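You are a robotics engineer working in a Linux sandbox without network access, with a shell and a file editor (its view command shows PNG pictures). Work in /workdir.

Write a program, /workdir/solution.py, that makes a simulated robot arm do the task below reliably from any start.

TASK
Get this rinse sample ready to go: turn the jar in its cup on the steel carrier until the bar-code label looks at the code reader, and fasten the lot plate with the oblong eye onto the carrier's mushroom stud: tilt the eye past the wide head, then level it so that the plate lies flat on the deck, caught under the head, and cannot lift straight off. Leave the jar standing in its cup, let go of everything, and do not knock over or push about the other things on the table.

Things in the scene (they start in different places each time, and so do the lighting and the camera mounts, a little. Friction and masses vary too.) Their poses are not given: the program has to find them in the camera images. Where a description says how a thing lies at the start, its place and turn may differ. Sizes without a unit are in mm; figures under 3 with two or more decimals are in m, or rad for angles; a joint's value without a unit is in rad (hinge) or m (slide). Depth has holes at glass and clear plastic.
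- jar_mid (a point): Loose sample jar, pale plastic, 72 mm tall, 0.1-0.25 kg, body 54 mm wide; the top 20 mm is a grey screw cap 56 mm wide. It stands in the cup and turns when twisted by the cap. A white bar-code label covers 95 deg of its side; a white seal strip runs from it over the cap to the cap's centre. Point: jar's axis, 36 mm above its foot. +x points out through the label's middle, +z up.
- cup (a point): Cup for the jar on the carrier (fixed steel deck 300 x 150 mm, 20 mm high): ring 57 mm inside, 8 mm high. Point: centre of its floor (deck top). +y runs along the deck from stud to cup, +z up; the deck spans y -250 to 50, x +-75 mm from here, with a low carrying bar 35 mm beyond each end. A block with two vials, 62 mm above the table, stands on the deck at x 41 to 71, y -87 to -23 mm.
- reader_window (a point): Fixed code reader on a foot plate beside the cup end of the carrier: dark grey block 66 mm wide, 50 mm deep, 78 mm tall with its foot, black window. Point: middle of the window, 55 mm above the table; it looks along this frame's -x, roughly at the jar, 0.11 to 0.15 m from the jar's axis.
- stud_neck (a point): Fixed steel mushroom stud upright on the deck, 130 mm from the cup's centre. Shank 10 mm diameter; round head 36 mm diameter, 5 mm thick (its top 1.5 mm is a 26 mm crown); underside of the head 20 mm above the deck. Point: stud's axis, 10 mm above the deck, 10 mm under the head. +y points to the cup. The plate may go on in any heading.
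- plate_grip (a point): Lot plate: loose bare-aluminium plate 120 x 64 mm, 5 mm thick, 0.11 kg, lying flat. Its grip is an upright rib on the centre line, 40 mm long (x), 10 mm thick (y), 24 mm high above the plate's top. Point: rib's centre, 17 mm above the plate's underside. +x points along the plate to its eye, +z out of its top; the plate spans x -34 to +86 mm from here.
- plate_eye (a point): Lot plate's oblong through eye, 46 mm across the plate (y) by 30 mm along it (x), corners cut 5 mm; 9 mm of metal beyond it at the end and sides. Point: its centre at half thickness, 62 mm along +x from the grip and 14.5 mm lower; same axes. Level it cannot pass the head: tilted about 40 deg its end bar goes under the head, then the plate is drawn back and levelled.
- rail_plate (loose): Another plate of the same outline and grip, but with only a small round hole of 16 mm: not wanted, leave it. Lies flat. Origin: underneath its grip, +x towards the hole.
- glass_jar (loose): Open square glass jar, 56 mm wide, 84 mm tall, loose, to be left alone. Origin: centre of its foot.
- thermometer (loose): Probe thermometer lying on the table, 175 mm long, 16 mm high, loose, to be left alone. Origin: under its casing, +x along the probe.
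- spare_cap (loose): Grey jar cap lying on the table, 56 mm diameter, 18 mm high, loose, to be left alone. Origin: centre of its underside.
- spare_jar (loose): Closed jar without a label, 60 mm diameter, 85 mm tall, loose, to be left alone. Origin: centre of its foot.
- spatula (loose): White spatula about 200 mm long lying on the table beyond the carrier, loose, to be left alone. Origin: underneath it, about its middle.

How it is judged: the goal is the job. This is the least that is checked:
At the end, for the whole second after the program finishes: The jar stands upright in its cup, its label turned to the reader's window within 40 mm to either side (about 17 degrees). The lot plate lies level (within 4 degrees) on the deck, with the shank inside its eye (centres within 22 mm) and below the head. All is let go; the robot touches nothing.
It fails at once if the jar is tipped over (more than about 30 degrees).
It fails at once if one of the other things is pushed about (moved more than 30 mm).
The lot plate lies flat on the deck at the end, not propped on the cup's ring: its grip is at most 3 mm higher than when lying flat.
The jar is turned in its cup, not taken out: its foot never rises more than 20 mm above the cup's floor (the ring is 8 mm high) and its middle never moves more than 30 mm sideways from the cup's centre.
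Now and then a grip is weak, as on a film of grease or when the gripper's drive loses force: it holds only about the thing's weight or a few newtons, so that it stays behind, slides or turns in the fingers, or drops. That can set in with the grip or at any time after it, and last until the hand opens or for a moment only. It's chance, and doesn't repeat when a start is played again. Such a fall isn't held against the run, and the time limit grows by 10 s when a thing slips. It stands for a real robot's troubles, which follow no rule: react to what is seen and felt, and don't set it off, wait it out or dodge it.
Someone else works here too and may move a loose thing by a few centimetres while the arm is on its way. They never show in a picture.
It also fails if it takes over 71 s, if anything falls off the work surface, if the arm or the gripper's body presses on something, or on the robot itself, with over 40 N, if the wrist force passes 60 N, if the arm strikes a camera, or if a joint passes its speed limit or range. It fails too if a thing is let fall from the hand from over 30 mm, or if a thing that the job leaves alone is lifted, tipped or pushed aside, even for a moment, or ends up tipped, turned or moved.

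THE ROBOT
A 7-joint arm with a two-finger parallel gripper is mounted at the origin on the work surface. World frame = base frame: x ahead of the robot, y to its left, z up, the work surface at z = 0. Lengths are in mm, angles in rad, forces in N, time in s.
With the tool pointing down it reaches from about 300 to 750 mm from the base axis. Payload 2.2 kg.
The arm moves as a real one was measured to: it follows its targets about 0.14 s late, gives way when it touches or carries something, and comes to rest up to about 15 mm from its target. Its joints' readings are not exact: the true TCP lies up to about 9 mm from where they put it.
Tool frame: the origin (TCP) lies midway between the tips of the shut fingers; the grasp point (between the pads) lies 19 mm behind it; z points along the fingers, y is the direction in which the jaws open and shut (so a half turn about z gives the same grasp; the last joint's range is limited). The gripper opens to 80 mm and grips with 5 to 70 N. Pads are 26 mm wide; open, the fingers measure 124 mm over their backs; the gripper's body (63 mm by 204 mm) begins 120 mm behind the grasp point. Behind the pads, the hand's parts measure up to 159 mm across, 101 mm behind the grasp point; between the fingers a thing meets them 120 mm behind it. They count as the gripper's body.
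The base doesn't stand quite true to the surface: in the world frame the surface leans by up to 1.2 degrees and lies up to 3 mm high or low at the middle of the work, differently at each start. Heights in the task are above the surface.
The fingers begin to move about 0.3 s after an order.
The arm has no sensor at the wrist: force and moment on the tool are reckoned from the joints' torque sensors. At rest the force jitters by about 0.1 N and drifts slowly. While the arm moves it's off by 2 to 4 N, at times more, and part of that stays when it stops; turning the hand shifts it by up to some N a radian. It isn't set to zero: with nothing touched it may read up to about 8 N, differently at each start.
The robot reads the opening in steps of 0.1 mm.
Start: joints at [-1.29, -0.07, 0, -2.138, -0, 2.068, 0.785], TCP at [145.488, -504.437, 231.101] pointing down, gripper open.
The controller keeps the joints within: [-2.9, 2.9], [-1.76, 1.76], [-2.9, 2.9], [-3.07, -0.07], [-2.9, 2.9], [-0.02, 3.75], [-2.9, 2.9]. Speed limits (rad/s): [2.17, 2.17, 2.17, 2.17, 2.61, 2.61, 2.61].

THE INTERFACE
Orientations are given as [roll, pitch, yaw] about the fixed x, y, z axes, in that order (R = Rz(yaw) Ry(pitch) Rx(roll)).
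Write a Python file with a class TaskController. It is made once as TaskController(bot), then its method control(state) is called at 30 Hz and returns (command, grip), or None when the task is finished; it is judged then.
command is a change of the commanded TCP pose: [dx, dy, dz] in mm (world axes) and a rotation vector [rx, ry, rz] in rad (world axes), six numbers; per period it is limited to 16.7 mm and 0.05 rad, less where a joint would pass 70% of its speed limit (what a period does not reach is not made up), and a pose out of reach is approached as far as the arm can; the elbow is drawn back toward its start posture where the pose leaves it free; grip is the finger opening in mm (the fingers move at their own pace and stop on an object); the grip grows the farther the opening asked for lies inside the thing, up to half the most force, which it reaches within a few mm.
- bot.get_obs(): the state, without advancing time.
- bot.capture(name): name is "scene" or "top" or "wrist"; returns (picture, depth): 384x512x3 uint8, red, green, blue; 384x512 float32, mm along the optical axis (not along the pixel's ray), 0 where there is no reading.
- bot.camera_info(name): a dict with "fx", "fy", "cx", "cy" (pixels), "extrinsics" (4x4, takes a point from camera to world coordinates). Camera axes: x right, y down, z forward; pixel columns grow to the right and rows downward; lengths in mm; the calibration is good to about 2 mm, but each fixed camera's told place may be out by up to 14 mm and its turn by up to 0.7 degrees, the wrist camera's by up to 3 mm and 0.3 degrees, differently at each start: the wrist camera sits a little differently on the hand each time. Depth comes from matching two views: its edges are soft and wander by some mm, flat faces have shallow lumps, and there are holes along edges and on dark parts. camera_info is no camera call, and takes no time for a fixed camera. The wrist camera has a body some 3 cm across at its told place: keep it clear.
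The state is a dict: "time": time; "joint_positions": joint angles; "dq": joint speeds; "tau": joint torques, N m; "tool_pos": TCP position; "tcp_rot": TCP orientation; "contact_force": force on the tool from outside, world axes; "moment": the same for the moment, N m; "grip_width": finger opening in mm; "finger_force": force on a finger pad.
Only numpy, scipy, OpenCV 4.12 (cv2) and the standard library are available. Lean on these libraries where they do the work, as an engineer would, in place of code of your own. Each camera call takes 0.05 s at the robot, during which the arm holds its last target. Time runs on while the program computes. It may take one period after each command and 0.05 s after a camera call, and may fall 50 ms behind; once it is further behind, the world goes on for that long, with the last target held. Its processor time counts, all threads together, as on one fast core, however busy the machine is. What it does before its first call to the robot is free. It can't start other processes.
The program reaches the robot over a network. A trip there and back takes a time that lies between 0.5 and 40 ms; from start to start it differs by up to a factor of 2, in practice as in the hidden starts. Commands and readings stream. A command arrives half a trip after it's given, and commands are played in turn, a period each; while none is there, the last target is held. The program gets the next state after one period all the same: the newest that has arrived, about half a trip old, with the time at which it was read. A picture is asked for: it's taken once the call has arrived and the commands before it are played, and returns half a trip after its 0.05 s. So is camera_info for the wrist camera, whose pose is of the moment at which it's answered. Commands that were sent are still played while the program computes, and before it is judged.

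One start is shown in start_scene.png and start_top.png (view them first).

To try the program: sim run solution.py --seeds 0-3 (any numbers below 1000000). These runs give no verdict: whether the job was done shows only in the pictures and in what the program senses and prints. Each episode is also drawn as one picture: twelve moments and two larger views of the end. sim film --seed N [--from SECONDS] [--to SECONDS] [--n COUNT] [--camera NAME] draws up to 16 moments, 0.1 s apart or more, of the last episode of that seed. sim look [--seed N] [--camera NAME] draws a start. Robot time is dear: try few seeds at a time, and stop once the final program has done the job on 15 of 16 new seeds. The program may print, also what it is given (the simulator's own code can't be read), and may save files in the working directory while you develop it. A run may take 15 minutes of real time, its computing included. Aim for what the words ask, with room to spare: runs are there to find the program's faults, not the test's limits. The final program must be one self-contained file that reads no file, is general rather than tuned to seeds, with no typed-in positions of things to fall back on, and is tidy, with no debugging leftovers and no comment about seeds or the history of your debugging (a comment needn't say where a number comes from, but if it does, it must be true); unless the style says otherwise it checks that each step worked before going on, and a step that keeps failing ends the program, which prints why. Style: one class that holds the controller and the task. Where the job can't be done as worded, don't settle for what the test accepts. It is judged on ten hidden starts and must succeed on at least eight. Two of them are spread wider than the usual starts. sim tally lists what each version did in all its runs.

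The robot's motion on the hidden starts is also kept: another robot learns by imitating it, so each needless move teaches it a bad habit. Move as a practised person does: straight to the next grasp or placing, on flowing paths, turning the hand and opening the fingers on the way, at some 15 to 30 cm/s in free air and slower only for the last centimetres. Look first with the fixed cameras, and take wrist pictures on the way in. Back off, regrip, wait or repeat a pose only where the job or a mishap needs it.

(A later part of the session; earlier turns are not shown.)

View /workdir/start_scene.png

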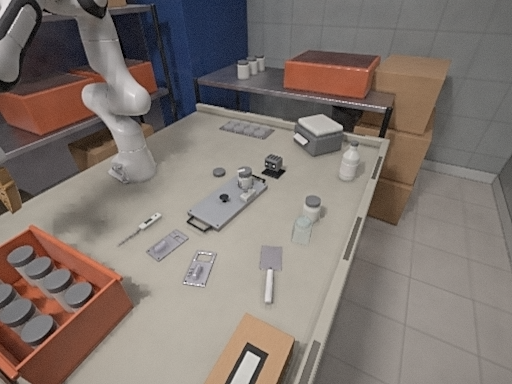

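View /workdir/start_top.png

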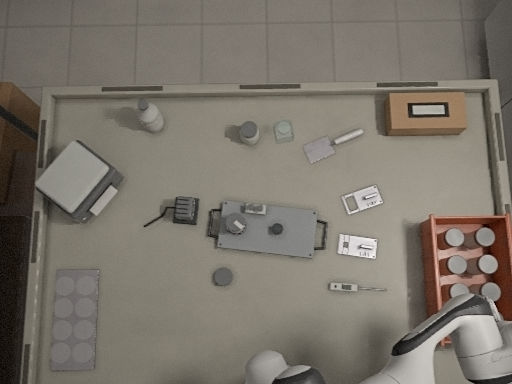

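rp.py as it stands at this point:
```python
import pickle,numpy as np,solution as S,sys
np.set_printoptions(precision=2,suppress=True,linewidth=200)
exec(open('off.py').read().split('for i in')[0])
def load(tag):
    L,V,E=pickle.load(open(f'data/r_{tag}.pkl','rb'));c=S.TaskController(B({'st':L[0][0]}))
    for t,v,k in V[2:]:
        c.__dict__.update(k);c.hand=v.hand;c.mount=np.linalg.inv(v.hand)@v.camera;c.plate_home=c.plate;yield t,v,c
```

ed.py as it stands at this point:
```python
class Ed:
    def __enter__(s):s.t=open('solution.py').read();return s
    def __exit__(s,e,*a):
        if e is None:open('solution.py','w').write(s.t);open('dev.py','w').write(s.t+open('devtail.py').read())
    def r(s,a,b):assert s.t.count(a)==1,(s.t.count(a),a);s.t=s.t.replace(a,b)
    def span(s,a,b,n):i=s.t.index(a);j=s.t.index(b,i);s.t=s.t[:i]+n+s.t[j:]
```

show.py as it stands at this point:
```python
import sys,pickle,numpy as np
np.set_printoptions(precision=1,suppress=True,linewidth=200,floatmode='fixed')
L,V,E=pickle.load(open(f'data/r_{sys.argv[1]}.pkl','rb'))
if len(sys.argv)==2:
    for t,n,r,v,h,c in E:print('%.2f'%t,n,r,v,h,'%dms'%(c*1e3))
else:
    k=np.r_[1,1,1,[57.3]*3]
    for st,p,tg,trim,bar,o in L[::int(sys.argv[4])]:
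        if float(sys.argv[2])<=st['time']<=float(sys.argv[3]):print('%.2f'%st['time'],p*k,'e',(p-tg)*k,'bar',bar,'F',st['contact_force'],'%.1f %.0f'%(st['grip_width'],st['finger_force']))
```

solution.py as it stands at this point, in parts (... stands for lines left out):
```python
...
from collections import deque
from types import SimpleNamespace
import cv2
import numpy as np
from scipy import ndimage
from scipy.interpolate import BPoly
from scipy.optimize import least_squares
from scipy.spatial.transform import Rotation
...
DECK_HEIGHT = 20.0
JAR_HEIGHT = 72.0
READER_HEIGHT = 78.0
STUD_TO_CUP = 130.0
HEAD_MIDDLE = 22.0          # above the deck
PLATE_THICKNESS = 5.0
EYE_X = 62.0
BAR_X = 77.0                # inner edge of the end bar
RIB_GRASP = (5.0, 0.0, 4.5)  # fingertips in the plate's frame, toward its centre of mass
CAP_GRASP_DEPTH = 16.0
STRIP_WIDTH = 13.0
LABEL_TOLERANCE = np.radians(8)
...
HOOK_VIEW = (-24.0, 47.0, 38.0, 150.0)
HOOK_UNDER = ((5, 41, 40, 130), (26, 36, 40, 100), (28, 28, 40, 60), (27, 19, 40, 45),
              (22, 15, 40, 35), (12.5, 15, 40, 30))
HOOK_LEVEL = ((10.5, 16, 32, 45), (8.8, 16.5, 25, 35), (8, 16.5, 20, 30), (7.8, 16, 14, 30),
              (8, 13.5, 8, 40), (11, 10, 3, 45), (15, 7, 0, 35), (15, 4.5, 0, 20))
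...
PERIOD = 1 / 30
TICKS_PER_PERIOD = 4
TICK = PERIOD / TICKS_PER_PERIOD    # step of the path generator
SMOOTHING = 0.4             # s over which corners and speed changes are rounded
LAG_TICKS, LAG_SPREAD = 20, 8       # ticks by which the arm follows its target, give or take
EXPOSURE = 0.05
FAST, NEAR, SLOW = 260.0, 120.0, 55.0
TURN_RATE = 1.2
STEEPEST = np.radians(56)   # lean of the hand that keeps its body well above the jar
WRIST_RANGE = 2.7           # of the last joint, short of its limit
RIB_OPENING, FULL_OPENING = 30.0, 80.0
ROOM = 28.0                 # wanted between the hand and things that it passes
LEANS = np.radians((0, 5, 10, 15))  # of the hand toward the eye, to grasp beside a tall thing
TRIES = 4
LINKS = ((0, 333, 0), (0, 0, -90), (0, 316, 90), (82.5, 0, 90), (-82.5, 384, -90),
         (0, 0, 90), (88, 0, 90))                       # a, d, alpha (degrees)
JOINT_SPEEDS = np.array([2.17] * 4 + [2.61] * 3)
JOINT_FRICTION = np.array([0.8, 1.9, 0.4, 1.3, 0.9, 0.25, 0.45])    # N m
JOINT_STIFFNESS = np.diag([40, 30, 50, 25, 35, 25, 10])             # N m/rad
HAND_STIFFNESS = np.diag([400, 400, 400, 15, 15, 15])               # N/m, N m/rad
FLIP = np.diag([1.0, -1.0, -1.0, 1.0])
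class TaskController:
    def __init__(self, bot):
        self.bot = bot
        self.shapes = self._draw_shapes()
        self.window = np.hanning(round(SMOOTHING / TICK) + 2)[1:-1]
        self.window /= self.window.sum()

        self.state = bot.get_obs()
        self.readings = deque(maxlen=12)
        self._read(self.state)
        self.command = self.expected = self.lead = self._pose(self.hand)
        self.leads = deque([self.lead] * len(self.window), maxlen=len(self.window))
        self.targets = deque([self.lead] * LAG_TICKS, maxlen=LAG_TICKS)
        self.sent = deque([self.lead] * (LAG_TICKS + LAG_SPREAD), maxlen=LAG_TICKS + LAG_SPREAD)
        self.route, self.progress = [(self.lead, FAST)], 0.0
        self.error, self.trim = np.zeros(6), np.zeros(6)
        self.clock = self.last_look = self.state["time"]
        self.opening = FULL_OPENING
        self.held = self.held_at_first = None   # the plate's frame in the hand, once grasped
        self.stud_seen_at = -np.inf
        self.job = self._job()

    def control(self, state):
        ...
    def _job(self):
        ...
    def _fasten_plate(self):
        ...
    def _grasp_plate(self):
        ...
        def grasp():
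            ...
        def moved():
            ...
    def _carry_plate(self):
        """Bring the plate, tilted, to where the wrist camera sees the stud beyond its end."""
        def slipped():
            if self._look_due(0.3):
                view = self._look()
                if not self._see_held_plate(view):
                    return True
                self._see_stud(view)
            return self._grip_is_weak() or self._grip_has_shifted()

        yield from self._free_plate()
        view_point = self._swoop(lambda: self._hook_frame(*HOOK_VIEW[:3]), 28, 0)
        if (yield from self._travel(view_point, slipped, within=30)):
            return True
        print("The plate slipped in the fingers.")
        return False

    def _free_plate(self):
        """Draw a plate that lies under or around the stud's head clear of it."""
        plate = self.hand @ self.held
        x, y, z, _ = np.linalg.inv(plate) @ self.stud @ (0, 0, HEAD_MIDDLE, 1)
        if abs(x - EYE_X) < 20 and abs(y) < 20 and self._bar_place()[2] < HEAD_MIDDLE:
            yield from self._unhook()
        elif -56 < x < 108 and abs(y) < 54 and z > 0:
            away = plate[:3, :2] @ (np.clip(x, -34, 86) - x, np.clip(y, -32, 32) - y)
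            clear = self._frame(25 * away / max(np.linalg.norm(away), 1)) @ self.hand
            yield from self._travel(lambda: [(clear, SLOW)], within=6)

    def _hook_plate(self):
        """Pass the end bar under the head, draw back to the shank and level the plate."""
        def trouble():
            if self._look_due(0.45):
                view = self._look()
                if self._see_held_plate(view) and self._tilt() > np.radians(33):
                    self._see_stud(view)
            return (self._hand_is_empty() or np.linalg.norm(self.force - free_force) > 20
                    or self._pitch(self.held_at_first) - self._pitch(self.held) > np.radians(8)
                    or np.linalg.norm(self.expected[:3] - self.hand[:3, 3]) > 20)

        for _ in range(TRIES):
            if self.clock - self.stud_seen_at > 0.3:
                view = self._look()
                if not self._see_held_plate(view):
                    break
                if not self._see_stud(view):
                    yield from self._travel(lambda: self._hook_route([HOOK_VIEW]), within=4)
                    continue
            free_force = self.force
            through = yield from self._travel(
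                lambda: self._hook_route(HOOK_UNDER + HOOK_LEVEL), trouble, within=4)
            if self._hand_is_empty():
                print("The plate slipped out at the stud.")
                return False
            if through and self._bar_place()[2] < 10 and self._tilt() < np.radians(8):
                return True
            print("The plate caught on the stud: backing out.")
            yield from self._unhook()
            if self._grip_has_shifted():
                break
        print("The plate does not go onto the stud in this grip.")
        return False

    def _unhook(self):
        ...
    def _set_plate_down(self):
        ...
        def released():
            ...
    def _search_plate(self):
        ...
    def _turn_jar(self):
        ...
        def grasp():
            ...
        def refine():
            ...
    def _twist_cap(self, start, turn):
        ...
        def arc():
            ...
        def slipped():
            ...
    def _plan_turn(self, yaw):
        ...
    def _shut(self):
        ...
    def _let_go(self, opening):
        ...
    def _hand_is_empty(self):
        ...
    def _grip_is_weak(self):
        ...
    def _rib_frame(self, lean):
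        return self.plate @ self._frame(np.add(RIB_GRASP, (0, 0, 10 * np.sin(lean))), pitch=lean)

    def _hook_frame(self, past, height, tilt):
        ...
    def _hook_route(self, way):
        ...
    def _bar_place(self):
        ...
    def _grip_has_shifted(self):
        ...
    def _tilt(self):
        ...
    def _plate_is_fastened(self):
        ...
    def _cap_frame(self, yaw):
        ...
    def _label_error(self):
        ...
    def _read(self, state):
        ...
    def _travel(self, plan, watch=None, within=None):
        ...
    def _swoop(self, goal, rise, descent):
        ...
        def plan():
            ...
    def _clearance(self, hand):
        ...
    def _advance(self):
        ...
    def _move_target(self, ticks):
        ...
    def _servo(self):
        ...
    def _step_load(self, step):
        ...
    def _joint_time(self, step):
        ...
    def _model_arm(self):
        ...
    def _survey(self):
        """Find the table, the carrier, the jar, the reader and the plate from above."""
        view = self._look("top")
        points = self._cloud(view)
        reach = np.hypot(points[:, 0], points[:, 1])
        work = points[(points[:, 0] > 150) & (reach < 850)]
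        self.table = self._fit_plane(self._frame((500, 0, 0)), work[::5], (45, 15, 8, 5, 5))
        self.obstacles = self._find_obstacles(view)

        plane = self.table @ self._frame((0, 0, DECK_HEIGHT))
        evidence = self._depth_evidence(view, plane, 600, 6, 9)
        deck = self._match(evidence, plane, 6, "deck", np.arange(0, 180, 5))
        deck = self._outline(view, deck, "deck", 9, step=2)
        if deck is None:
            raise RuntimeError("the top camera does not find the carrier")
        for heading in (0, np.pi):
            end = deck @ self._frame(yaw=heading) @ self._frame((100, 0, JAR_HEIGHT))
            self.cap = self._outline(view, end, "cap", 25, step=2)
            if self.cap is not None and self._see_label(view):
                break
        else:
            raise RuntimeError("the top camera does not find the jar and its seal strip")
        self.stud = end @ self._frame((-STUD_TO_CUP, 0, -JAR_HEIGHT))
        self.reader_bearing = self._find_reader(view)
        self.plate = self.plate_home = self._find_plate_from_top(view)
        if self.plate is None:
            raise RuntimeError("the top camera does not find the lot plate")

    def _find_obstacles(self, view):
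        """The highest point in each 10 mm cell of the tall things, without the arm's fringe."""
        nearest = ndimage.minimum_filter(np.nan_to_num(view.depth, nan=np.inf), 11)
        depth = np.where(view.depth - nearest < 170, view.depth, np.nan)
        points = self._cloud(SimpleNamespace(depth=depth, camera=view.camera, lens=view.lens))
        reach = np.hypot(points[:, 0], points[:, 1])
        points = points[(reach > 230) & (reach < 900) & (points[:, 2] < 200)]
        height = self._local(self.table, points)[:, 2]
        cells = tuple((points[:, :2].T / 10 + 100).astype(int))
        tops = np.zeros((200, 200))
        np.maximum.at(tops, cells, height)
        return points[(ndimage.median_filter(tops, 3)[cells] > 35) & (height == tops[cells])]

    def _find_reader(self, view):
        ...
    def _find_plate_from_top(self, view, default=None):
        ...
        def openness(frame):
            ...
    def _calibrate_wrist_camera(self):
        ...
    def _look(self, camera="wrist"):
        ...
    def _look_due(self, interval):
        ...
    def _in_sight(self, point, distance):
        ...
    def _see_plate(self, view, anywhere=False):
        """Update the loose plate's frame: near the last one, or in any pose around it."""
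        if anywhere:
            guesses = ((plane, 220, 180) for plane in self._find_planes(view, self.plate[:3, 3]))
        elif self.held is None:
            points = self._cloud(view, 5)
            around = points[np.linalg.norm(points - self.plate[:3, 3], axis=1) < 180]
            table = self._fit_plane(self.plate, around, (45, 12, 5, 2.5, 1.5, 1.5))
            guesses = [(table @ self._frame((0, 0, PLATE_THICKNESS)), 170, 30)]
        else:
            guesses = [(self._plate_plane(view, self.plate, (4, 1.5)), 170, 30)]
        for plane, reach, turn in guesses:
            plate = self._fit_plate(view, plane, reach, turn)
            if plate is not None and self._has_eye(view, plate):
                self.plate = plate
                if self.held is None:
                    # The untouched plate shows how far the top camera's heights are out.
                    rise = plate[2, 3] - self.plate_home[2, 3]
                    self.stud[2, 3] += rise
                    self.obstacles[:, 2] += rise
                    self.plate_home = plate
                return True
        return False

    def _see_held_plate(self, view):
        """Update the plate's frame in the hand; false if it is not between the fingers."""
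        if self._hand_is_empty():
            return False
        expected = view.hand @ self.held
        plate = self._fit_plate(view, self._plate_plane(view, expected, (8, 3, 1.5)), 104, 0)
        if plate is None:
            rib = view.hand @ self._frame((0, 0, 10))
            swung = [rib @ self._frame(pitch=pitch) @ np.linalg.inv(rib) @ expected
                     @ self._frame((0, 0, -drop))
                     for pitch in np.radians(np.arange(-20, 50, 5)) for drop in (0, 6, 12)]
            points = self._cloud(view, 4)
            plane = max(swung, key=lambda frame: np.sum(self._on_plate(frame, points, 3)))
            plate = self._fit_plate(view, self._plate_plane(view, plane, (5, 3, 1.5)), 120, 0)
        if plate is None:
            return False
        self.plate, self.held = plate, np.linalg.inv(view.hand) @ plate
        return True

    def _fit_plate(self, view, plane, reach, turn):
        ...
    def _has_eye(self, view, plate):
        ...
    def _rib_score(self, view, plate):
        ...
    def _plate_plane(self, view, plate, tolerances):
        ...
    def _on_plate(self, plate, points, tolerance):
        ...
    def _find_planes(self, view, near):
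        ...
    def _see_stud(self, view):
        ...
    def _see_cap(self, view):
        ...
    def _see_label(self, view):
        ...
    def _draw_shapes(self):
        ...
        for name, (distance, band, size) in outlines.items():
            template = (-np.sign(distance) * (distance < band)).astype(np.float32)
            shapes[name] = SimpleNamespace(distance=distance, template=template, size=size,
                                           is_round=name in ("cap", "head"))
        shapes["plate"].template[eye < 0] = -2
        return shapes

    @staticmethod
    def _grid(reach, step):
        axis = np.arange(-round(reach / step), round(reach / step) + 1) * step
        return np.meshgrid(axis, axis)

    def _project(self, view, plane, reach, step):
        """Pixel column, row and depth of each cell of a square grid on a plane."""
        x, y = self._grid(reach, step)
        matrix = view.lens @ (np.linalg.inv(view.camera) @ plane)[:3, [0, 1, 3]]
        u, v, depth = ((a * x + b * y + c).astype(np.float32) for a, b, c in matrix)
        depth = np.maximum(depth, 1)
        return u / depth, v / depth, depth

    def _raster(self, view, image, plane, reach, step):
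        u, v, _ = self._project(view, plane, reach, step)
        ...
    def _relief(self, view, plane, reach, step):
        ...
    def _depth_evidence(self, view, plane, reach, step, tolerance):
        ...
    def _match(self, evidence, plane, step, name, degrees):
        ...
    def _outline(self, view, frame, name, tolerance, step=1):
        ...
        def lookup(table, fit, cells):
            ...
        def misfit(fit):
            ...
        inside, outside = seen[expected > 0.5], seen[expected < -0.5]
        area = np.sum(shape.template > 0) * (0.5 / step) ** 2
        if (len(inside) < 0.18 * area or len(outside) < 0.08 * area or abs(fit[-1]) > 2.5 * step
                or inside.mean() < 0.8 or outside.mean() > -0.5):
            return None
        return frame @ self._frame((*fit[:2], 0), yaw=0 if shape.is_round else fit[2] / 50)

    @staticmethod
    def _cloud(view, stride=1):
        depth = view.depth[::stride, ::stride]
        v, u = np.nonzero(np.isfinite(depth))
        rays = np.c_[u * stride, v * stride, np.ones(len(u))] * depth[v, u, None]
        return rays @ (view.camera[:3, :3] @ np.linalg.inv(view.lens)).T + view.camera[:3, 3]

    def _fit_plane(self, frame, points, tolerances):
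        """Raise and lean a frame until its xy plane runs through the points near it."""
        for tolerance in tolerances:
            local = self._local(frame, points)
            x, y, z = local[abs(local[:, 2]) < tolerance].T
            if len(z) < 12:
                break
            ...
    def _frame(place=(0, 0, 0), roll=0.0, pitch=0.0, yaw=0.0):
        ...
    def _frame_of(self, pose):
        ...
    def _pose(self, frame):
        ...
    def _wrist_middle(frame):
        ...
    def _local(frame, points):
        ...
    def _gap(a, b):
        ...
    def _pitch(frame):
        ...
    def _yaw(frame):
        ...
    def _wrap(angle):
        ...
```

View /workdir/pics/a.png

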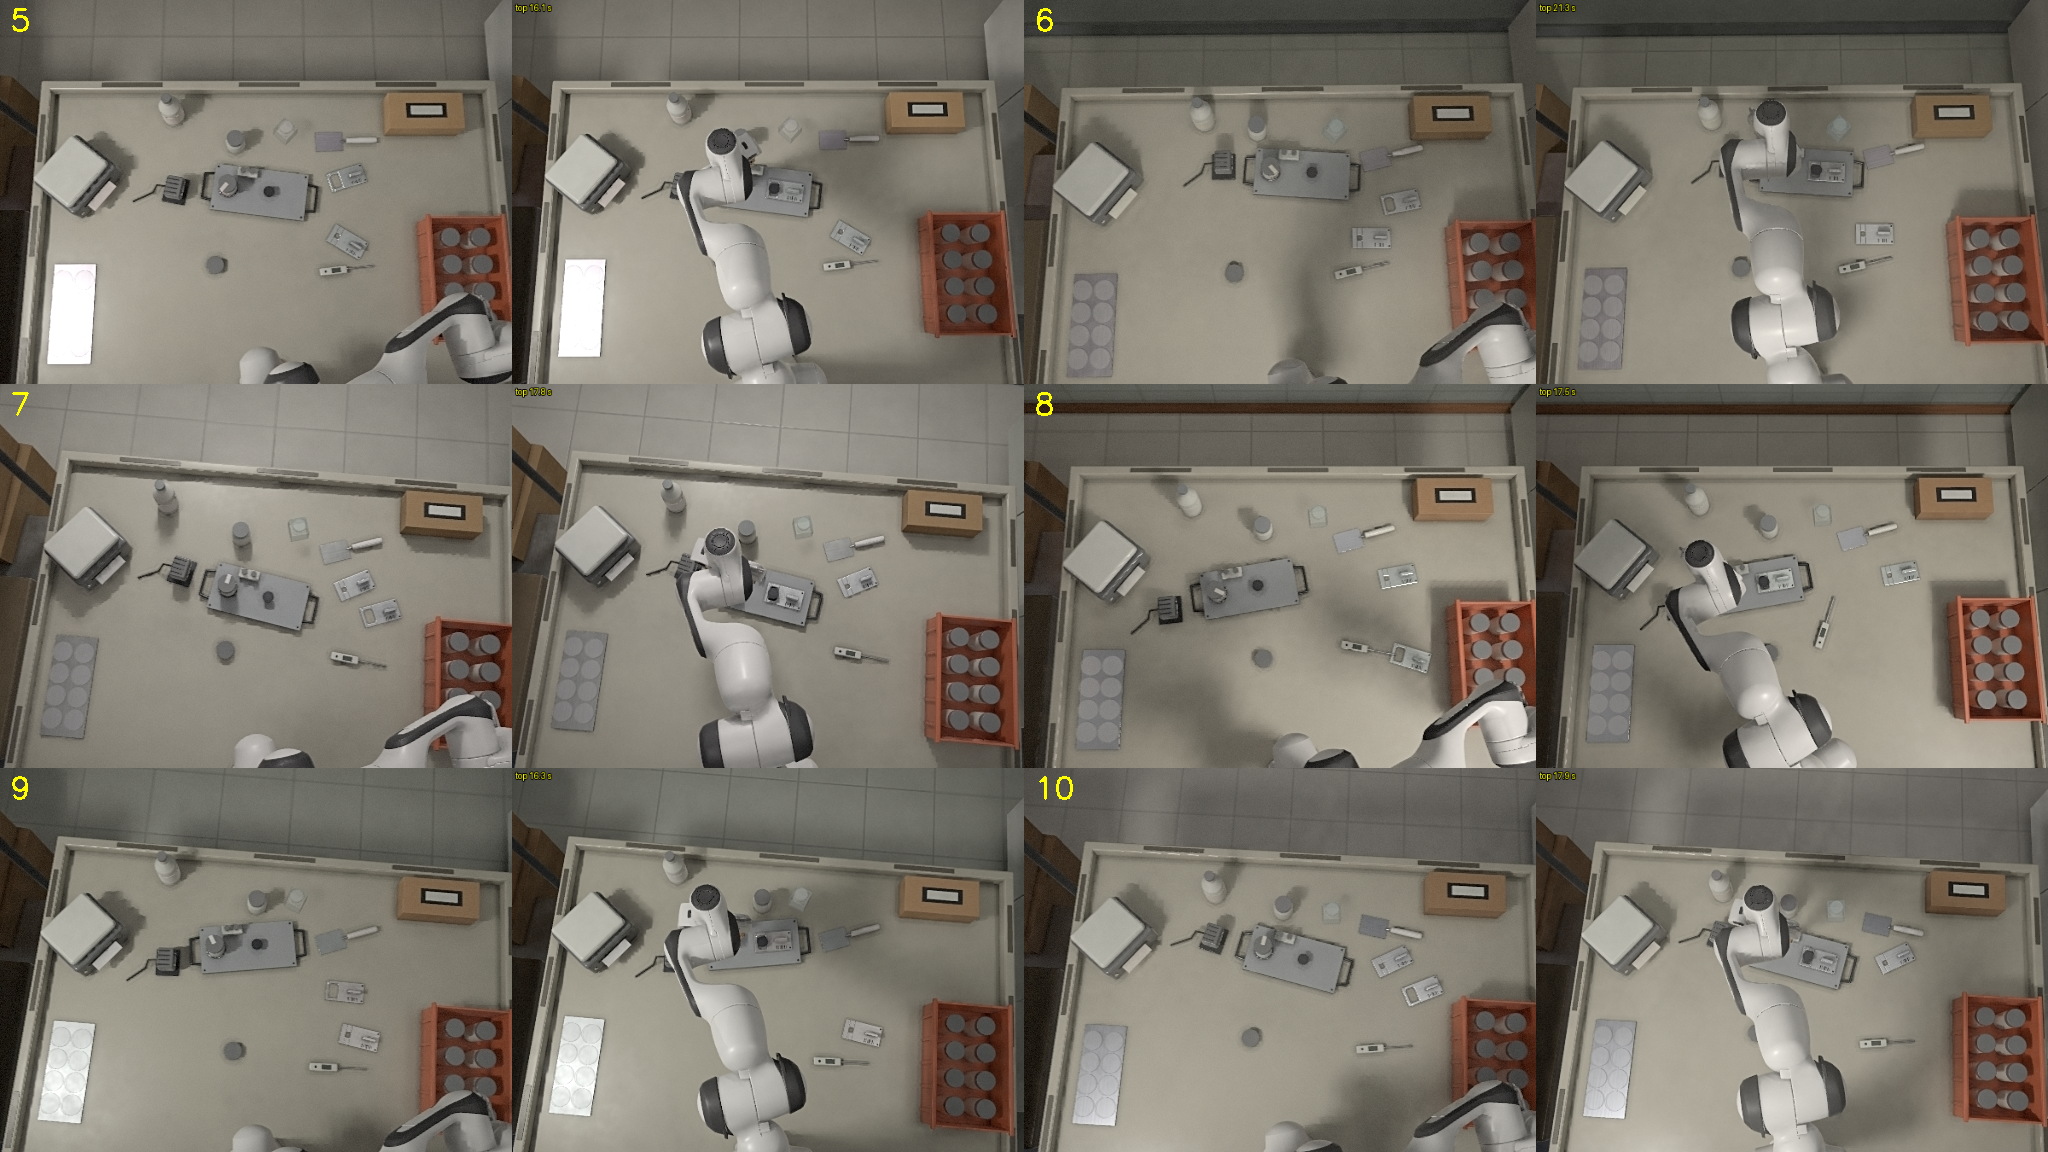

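```bash
cd /workdir; python3 - <<'E'
from rp import *
import cv2
a=[];b=[]
E=pickle.load(open('data/r_24544.pkl','rb'))[2];T=[e[0] for e in E if e[1]=='_see_held_plate'][0]
for t,v,c in load(24544):
    if T-1.6<t<T+.5:
        a.append(cv2.resize(v.rgb[10:250,160:400,::-1],(480,480),interpolation=cv2.INTER_CUBIC))
        p=c.plate if t<T+.1 else v.hand@c.held
        r=c._relief(v,p@c._frame((60,0,0)),80,1/3)[:480,:480].T[::-1,::-1];h=cv2.applyColorMap(np.clip((np.nan_to_num(r)+7)*14,0,255).astype('u1'),cv2.COLORMAP_TURBO);h[np.isnan(r)]=0;b.append(h)
cv2.imwrite('pics/a.png',np.vstack([np.hstack(a[-4:]),np.hstack(b[-4:])]))
E
```

View /workdir/pics/a.png

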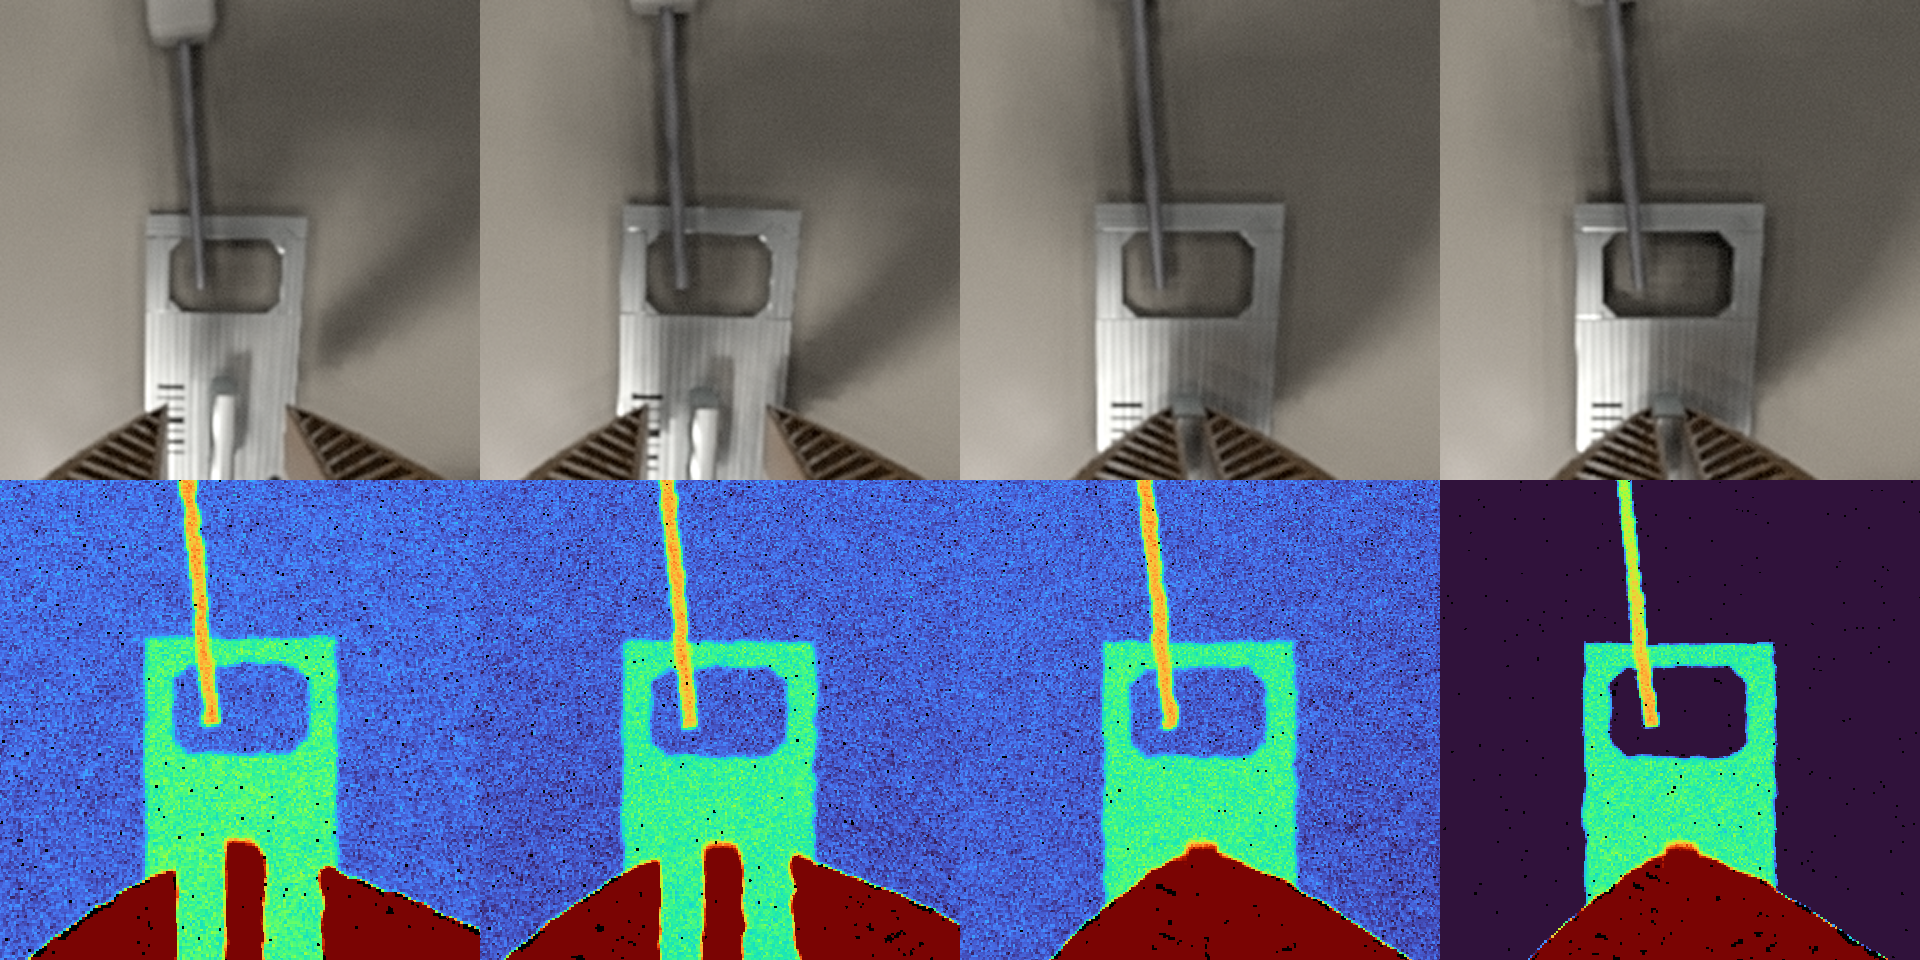

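```bash
cd /workdir; python3 - <<'E'
from ed import Ed
with Ed() as e:
    e.r('''        self.stud_seen_at = -np.inf
''','''        self.stud_seen_at = -np.inf
        self.clutter = np.empty((0, 3))         # points on low things around the plate
''')
    e.span('    def _free_plate','    def _hook_plate','''    def _free_plate(self):
        """Before lifting the plate, take it off the stud or slide it from under what overhangs it."""
        plate = self.hand @ self.held
        x, y, _ = self._local(plate, self.stud[:3] @ (0, 0, HEAD_MIDDLE, 1))
        if abs(x - EYE_X) < 20 and abs(y) < 20 and self._bar_place()[2] < HEAD_MIDDLE:
            yield from self._unhook()
        elif (slide := self._plan_slide(plate)) is not None:
            print("Something overhangs the plate: sliding it out.")
            pressed = self._frame((0, 0, -1.5), pitch=0.01) @ np.linalg.inv(self.held)
            clear = plate @ self._frame((*slide, 0))
            yield from self._travel(lambda: [(plate @ pressed, SLOW), (clear @ pressed, SLOW)], within=4)
            if self._gap(plate, self.plate_home)[0] < 15:
                self.plate_home = clear

    def _plan_slide(self, plate):
        """The shortest free slide, in the plate's frame, that leaves nothing above it, if needed."""
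        points = np.unique(np.round(self._local(plate, self.clutter) / 2) * 2, axis=0)
        points = points[points[:, 2] > -3]
        margin = self._beyond_plate(points)
        over = (margin < 3) & (points[:, 2] > 3)
        if over.sum() < 4:
            return None
        slides = []
        for angle in np.radians(np.arange(0, 360, 15)):
            steps = np.arange(2, 90, 2)[:, None] * (np.cos(angle), np.sin(angle))
            passing = points[:, :2] - steps[:, None]
            margins = self._beyond_plate(passing)
            free = np.flatnonzero(np.sum(margins[:, over] < 8, axis=1) < 2)
            if len(free):
                slide, swept = steps[free[0]], slice(free[0] + 1)
                by_edge = (margin >= 3) & (margins[swept].min(axis=0) < 3)
                by_rib = np.all(abs(passing[swept]) < (24, 12), axis=2).any(axis=0)
                room = self._clearance(self._frame(plate[:3, :2] @ slide) @ self.hand)
                cost = np.linalg.norm(slide) + 3 * np.sum(by_edge | by_rib) + 5 * max(15 - room, 0)
                slides.append((cost, *slide))
        if not slides:
            raise RuntimeError("the plate cannot be drawn from under what lies over it")
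        return min(slides)[1:]

''')
    e.r('''        return self.plate @ self._frame(np.add(RIB_GRASP, (0, 0, 10 * np.sin(lean))), pitch=lean)
''','''        """The grasp on the rib: higher if the hand leans or something lies under the fingertips."""
        beneath = np.all(abs(self._local(self.plate, self.clutter) - RIB_GRASP) < (18, 26, 4), axis=1)
        higher = 10 * np.sin(lean) + 4 * (beneath.sum() > 3)
        return self.plate @ self._frame(np.add(RIB_GRASP, (0, 0, higher)), pitch=lean)

    @staticmethod
    def _beyond_plate(points):
        """How far points in the plate's frame lie outside its outline."""
        return np.maximum(abs(points[..., 0] - 26) - 60, abs(points[..., 1]) - 32)
''')
    e.r('''                self.plate = plate
                if self.held''','''                self._note_clutter(view, plate)
                self.plate = plate
                if self.held''')
    e.r('''    def _see_held_plate(self''','''    def _note_clutter(self, view, plate):
        """Remember what stands beside the loose plate or hangs over it."""
        if self._gap(plate, self.plate)[0] < 5:     # a better estimate, not a moved plate
            self.clutter = self._local(self.plate @ np.linalg.inv(plate), self.clutter)
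        if self._local(plate, view.hand[:3, 3])[2] < 35:
            return
        points = self._cloud(self._without_fringes(view, 18), 2)
        local = self._local(plate, points)
        margin, z = self._beyond_plate(local), local[:, 2]
        other = (margin < 90) & (z > np.where(margin > 4, -2.5, 3)) & (z < 28)
        points, local = points[other], local[other]
        sight = self._local(plate, view.camera[:3, 3]) - local
        on_rib = [np.all(abs(local + sight * (height - local[:, 2:]) / sight[:, 2:])[:, :2] < (26, 11),
                         axis=1) for height in range(0, 25, 4)]
        self.clutter = np.vstack([self.clutter, points[~np.any(on_rib, axis=0)]])

    def _see_held_plate(self''')
    e.span('        nearest = ndimage.minimum_filter','        reach = np.hypot','        points = self._cloud(self._without_fringes(view, 170))\n')
    e.r('''    @staticmethod
    def _cloud''','''    @staticmethod
    def _without_fringes(view, jump):
        """The view without the smeared depths that lie just behind a large jump."""
        nearest = cv2.erode(np.nan_to_num(view.depth, nan=1e6), np.ones((11, 11), np.uint8))
        depth = np.where(view.depth - nearest < jump, view.depth, np.nan)
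        return SimpleNamespace(depth=depth, camera=view.camera, lens=view.lens)

    @staticmethod
    def _cloud''')
    e.r('''        points = np.unique(np.round(self._local(plate, self.clutter) / 2) * 2, axis=0)
''','''        head = [self.stud[:3] @ (18 * np.cos(angle), 18 * np.sin(angle), HEAD_MIDDLE, 1)
                for angle in np.linspace(0, 2 * np.pi, 60)]
        points = self._local(plate, np.vstack([self.clutter, head]))
        points = np.unique(np.round(points / 2) * 2, axis=0)
''')
from rp import *
import glob,cv2,time
ims=[]
for f in sorted(glob.glob('data/r_*')):
    L,V,E=pickle.load(open(f,'rb'));c=S.TaskController(B({'st':L[0][0]}));c._look=lambda n:V[0][1];c._survey();T=[e[0] for e in E if e[1]=='_see_held_plate'][0]
    for t,v,k in V[2:]:
        if t<T:c._see_plate(v)
    c.hand=c._rib_frame(0);c.held=np.linalg.inv(c.hand)@c.plate;c.opening=0;q=c._local(c.plate,c.clutter)
    t=time.time();print(f,len(q),((c._beyond_plate(q)<3)&(q[:,2]>3)).sum(),c.held[2,3].round(1),c._plan_slide(c.plate),'%.2f'%(time.time()-t))
    im=np.zeros((320,280,3),'u1');cv2.rectangle(im,(108,100),(172,220),(90,90,90));im[(186-q[:,0]).astype(int),(140-q[:,1]).astype(int)]=(0,255,255);ims.append(im)
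ims+=[ims[0]*0]*(-len(ims)%6);cv2.imwrite('pics/a.png',np.vstack([np.hstack(ims[i:i+6]) for i in range(0,len(ims),6)]))
E
```

View /workdir/pics/a.png

```text
data/r_19732.pkl 6725 0 -4.5 None 0.01
data/r_21658.pkl 1534 0 -4.5 None 0.00
data/r_21803.pkl 3875 0 -4.5 None 0.00
data/r_22803.pkl 3881 0 -4.5 None 0.01
data/r_22839.pkl 2628 0 -4.5 None 0.00
data/r_22888.pkl 3503 0 -4.5 None 0.00
data/r_22952.pkl 5288 0 -4.5 None 0.01
Traceback (most recent call last):
  File "<stdin>", line 105, in <module>
IndexError: index 334 is out of bounds for axis 0 with size 320
```

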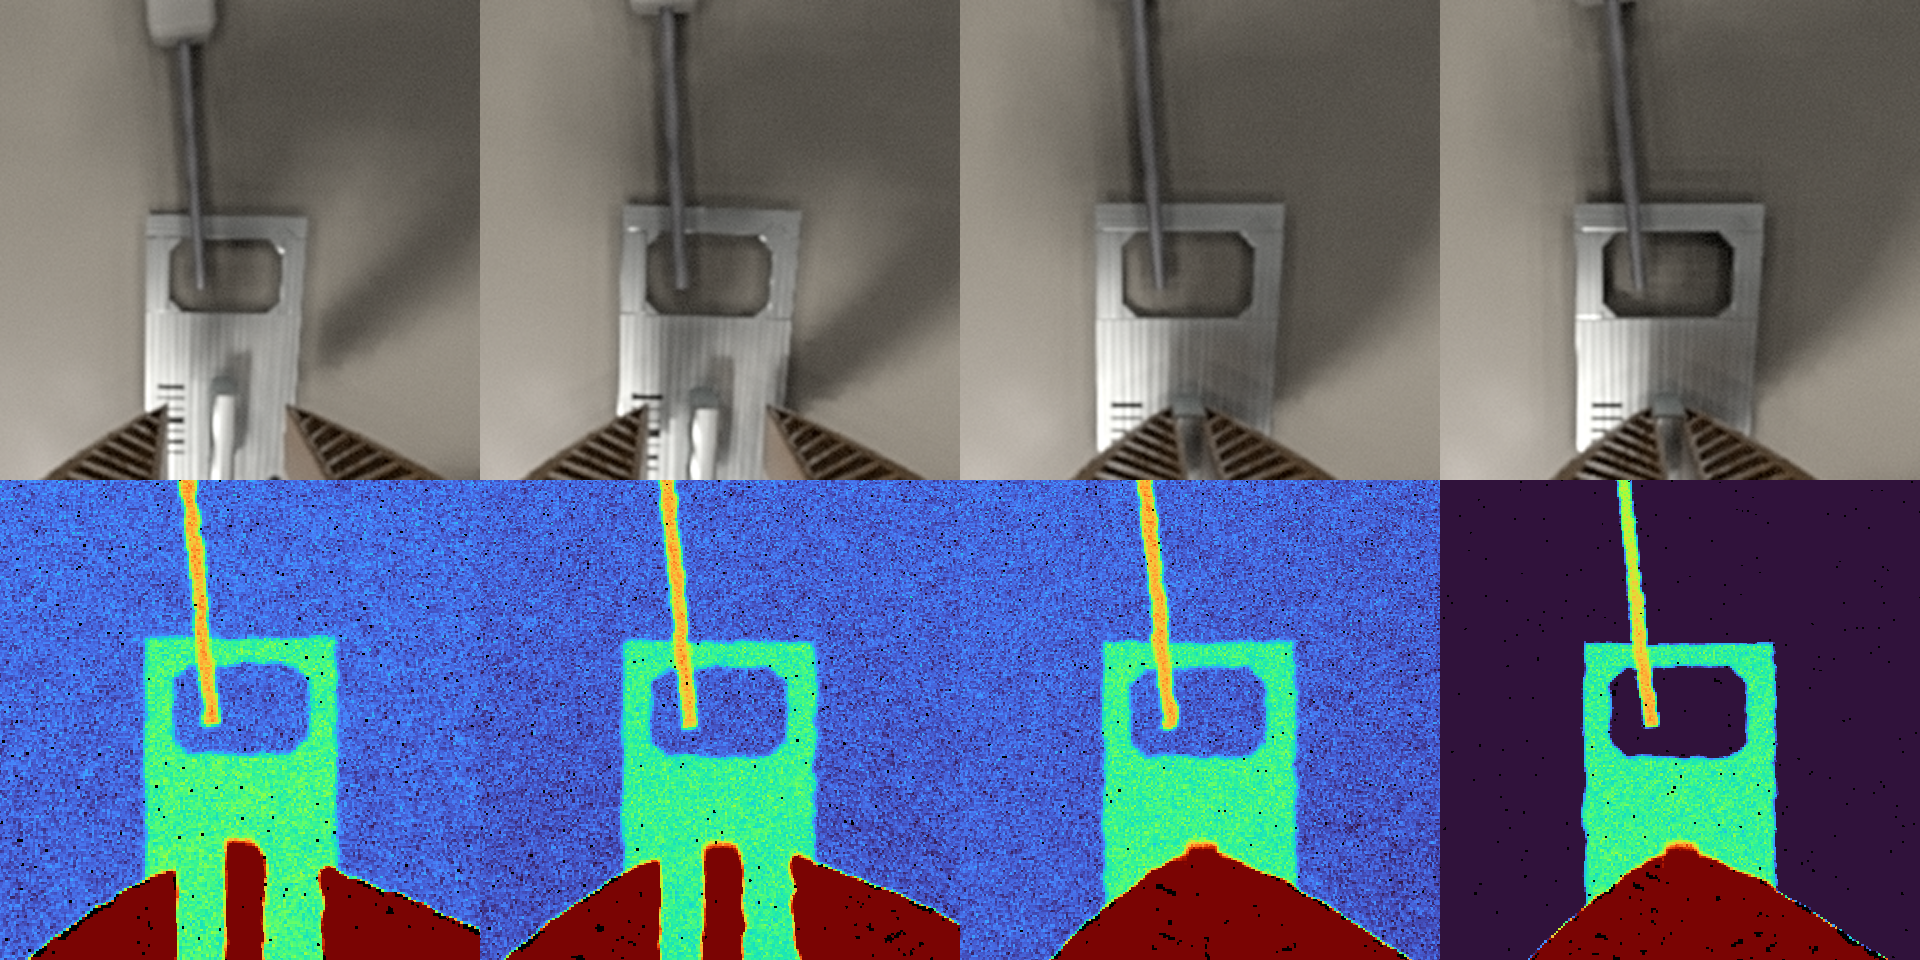

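```bash
cd /workdir; cat > cl.py <<'E'
from rp import *
import glob,cv2,time
ims=[]
for f in sorted(glob.glob('data/r_*')):
    L,V,E=pickle.load(open(f,'rb'));c=S.TaskController(B({'st':L[0][0]}));c._look=lambda n:V[0][1];c._survey();T=[e[0] for e in E if e[1]=='_see_held_plate'][0]
    for t,v,k in V[2:]:
        if t<T:c._see_plate(v)
    c.hand=c._rib_frame(0);c.held=np.linalg.inv(c.hand)@c.plate;c.opening=0;q=c._local(c.plate,c.clutter)
    t=time.time();print(f,len(q),((c._beyond_plate(q)<3)&(q[:,2]>3)).sum(),c.held[2,3].round(1),c._plan_slide(c.plate),'%.2f'%(time.time()-t))
    im=np.zeros((320,280,3),'u1');cv2.rectangle(im,(108,100),(172,220),(90,90,90));im[(186-q[:,0]).astype(int).clip(0,319),(140-q[:,1]).astype(int).clip(0,279)]=(0,255,255);ims.append(im)
ims+=[ims[0]*0]*(-len(ims)%6);cv2.imwrite('pics/a.png',np.vstack([np.hstack(ims[i:i+6]) for i in range(0,len(ims),6)]))
E
python3 cl.py
```

View /workdir/pics/a.png

```text
data/r_19732.pkl 6725 0 -4.5 None 0.01
data/r_21658.pkl 1534 0 -4.5 None 0.00
data/r_21803.pkl 3875 0 -4.5 None 0.00
data/r_22803.pkl 3881 0 -4.5 None 0.01
data/r_22839.pkl 2628 0 -4.5 None 0.00
data/r_22888.pkl 3503 0 -4.5 None 0.00
data/r_22952.pkl 5288 0 -4.5 None 0.01
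data/r_23845.pkl 3055 0 -4.5 None 0.00
data/r_24095.pkl 610 0 -4.5 None 0.00
data/r_24544.pkl 2847 132 -4.5 (np.float64(-36.0), np.float64(4.408728476930472e-15)) 0.09
data/r_24943.pkl 5909 0 -4.5 None 0.01
data/r_25267.pkl 5196 1 -4.5 None 0.01
data/r_25346.pkl 3307 1 -4.5 None 0.00
data/r_25689.pkl 3744 0 -4.5 None 0.00
data/r_26592.pkl 4347 0 -4.5 None 0.01
data/r_26761.pkl 4035 0 -4.5 None 0.01
data/r_27603.pkl 1658 0 -4.5 None 0.00
```

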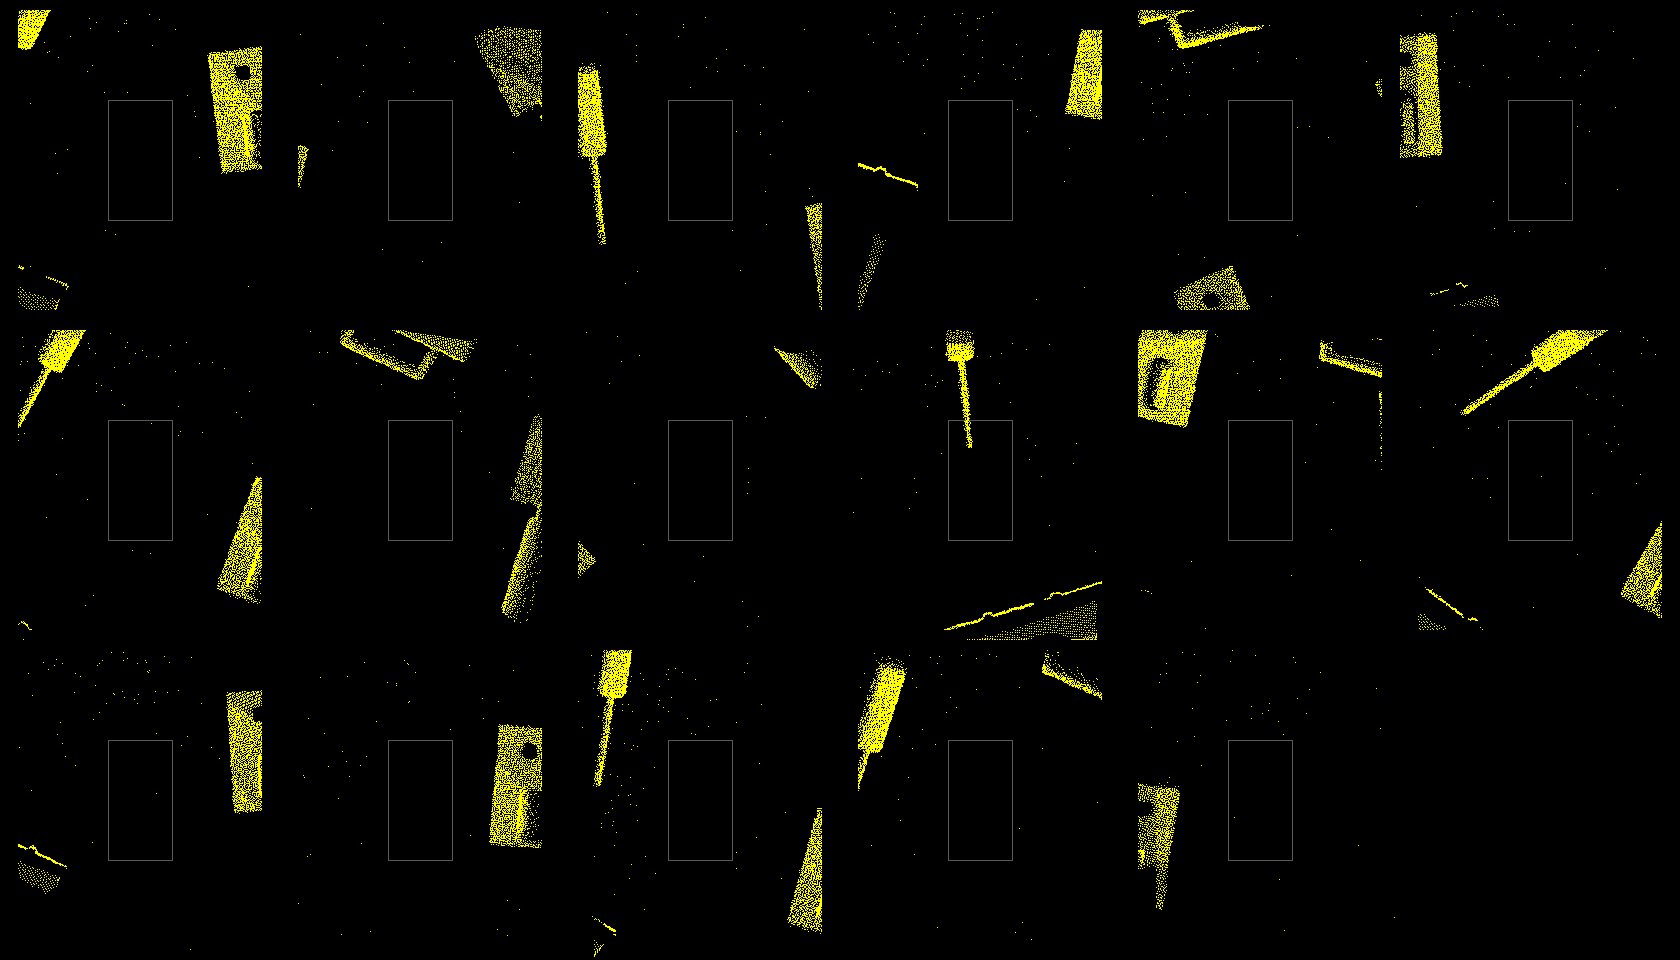

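```bash
cd /workdir; python3 - <<'E'
from ed import Ed
with Ed() as e:
    e.r('3 * np.sum(by_edge | by_rib) + 5 * max(15 - room, 0)','2 * np.sum(by_edge | by_rib) + 3 * max(ROOM - room, 0)')
    e.span('        if abs(x - EYE_X) < 20 and abs(y) < 20 and','    def _plan_slide','''        if abs(x - EYE_X) < 20 and abs(y) < 20:
            if self._bar_place()[2] < HEAD_MIDDLE:
                yield from self._unhook()
        elif (slide := self._plan_slide(plate)) is not None:
            print("Something overhangs the plate: sliding it out.")
            pressed = self._frame((0, 0, -1.5), pitch=0.01) @ np.linalg.inv(self.held)
            clear, free_force = plate @ self._frame((*slide, 0)), self.force
            yield from self._travel(lambda: [(plate @ pressed, SLOW), (clear @ pressed, SLOW)],
                                    lambda: np.linalg.norm(self.force - free_force) > 20, within=4)
            self._see_held_plate(self._look())
            if self._gap(plate, self.plate_home)[0] < 15:
                self.plate_home = self.plate
            return self._plan_slide(self.plate) is None
        return True

''')
    e.r('''        yield from self._free_plate()
''','''        if not (yield from self._free_plate()):
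            print("The plate did not slide clear.")
            return False
''')
    e.r('''Before lifting the plate, take it off the stud or slide it from under what overhangs it."""''','''Take the plate off the stud or from under an overhang; true if it can then be lifted."""''')
E
cat > inj.py <<'E'

_Dev=TaskController
class TaskController(_Dev):
    phase=0;n=0
    def control(s,st):
        r=super().control(st)
        if r is None:return r
        tag=int(s.V[0][1].camera[0,3]*100);b=s.L[-1][4]
        if s.phase==0 and r[1]==0 and st['grip_width']<12 and {22888:-75,24095:-25}[tag]<b[0]<-1:s.phase=1
        if s.phase==1:
            s.n+=1
            if r[1]>0 or s.n>9:s.phase=2
            else:return r[0],12
        return r
E
sim run dev.py --seeds 8; python3 show.py 24544 4 7 4; cat dev.py inj.py > forced_slip.py; sim run forced_slip.py --seeds 0,2 | grep -v drawn; sim tally | tail -2
```

```text
seed 8: ran (19.05 s, 0.33 s of it while the program computed)
  peaks (forces smoothed over 0.04 s; joint_speed as a share of its limit): {'wrist_N': 4.84, 'joint_speed': 0.48}; upsets: ['lot_plate was moved 16 mm at 1.8 s']
  printed:
    Something overhangs the plate: sliding it out.
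    Done: plate on the stud, label -0.3 deg from the reader's window.
    log 24544
seed 8 drawn, picture: /workdir/pics/film_97_8.png
1 run
4.06 [ 324.8 -362.1   15.7   -0.1    0.8   72.8] e [ 0.3 -0.6  0.3  0.1 -0.1  0.2] bar [0.0 0.0 0.0] F [10.5  8.7  1.3] 14.2 0
4.24 [ 324.8 -362.2   15.6   -0.1    0.9   72.8] e [ 0.3 -0.7  0.2  0.1  0.0  0.2] bar [-368.0  266.9  -15.1] F [10.0  9.2  2.9] 7.8 35
4.44 [ 325.0 -362.6   15.7   -0.1    1.0   72.5] e [ 0.3 -1.0  0.4  0.1  0.1 -0.1] bar [-368.7  266.4  -15.3] F [10.6  8.7  1.4] 7.8 35
4.58 [ 327.5 -362.2   15.6   -0.1    1.4   72.5] e [-0.1  0.6  1.2 -0.0  0.1 -0.3] bar [-368.8  263.8  -15.7] F [8.0 9.0 3.8] 7.8 35
4.71 [ 333.6 -362.9   15.6   -0.2    1.6   72.6] e [-0.0  2.0  1.5 -0.2  0.1 -0.3] bar [-370.5  258.0  -15.9] F [ 8.8 10.6  4.2] 7.8 35
4.84 [ 340.7 -365.4   15.6   -0.3    1.6   72.7] e [ 0.0  1.6  1.4 -0.2  0.1 -0.2] bar [-374.1  251.6  -15.9] F [9.6 9.8 2.5] 7.8 35
4.97 [ 347.7 -368.7   15.5   -0.3    1.6   72.7] e [ 0.1  0.4  1.4 -0.2  0.1 -0.1] bar [-378.6  245.4  -15.9] F [7.6 8.7 5.2] 7.8 35
5.16 [ 354.7 -371.9   15.5   -0.2    1.6   72.8] e [ 0.4 -0.7  1.3 -0.2  0.1  0.0] bar [-382.8  239.2  -15.0] F [10.2  8.9  6.7] 7.8 35
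5.29 [ 355.5 -372.4   15.6   -0.3    1.6   72.9] e [ 0.2 -0.9  0.9 -0.2  0.1  0.0] bar [-383.3  238.5  -14.9] F [10.9  8.3  3.4] 7.8 35
5.42 [ 353.7 -371.0   17.3    0.1    1.4   72.8] e [-1.7  0.6 -3.0  0.2 -0.1 -0.0] bar [-381.6  240.1  -13.0] F [10.4  8.7  1.0] 7.8 35
5.61 [ 355.7 -368.8   33.4    0.2    1.5   73.1] e [-1.4 -0.8 -4.8  0.2 -0.0 -0.0] bar [-379.8  237.9    2.6] F [ 7.9  5.8 -1.9] 7.8 35
5.74 [ 367.8 -351.9   52.0    0.1    2.1   74.4] e [ 1.6 -1.9 -4.2  0.2 -0.0 -0.1] bar [-364.6  224.8   20.6] F [ 9.2  6.4 -0.1] 7.8 35
5.92 [ 387.8 -311.7   74.9    0.0    4.0   77.5] e [ 2.9  0.9  0.5 -0.0 -0.1 -0.2] bar [-327.1  202.0   41.4] F [10.4  9.5  0.3] 7.8 35
6.06 [ 396.8 -286.5   83.7    0.1    5.8   79.7] e [ 0.7  3.7  1.9 -0.0  0.2  0.1] bar [-303.1  191.7   48.1] F [10.0  7.8 -0.9] 7.8 35
6.19 [ 408.9 -260.6   89.4    0.3    7.9   82.2] e [-2.5 -1.2 -0.5  0.0 -0.0 -0.1] bar [-279.1  178.5   51.4] F [ 8.2  6.8 -1.2] 7.8 35
6.38 [ 430.3 -218.0   97.5    0.4   10.9   85.7] e [ 0.2  4.4  0.1 -0.0 -0.0  0.1] bar [-240.5  154.6   56.1] F [ 9.8 11.1 -1.8] 7.8 35
6.51 [ 441.4 -195.3  102.1    0.4   13.3   87.7] e [-2.7 -0.9  0.2 -0.0 -0.0 -0.1] bar [-220.2  142.4   57.8] F [ 8.4  8.9 -0.9] 7.8 35
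6.69 [ 463.2 -153.8  108.6    0.5   17.1   90.8] e [-1.7 -1.0  1.4 -0.1 -0.1 -0.2] bar [-183.7  117.8   60.0] F [10.4 13.1 -1.5] 7.8 35
6.83 [ 476.4 -128.5  109.4    0.7   19.5   92.9] e [ 0.5  2.4 -0.1  0.0  0.2  0.3] bar [-161.8  103.0   58.1] F [ 9.4 10.8 -2.4] 7.8 35
seed 0: ran (22.73 s, 0.55 s of it while the program computed)
  peaks (forces smoothed over 0.04 s; joint_speed as a share of its limit): {'wrist_N': 4.16, 'joint_speed': 0.55}
  printed:
    The plate slipped out at the stud.
    Done: plate on the stud, label -0.8 deg from the reader's window.
    log 24095
seed 2: ran (21.17 s, 0.7 s of it while the program computed)
  peaks (forces smoothed over 0.04 s; joint_speed as a share of its limit): {'wrist_N': 4.15, 'joint_speed': 0.58}; upsets: ['lot_plate was moved 19 mm at 2.2 s']
  printed:
    The plate slipped out at the stud.
    Done: plate on the stud, label +1.2 deg from the reader's window.
    log 22888
2 run
version 18, forced_slip.py: 2 runs, on seeds 0,2; peak wrist force 4 N, highest fall 53 mm, largest shift of a thing to be left alone 0 mm
The program as it stands hasn't run.
```

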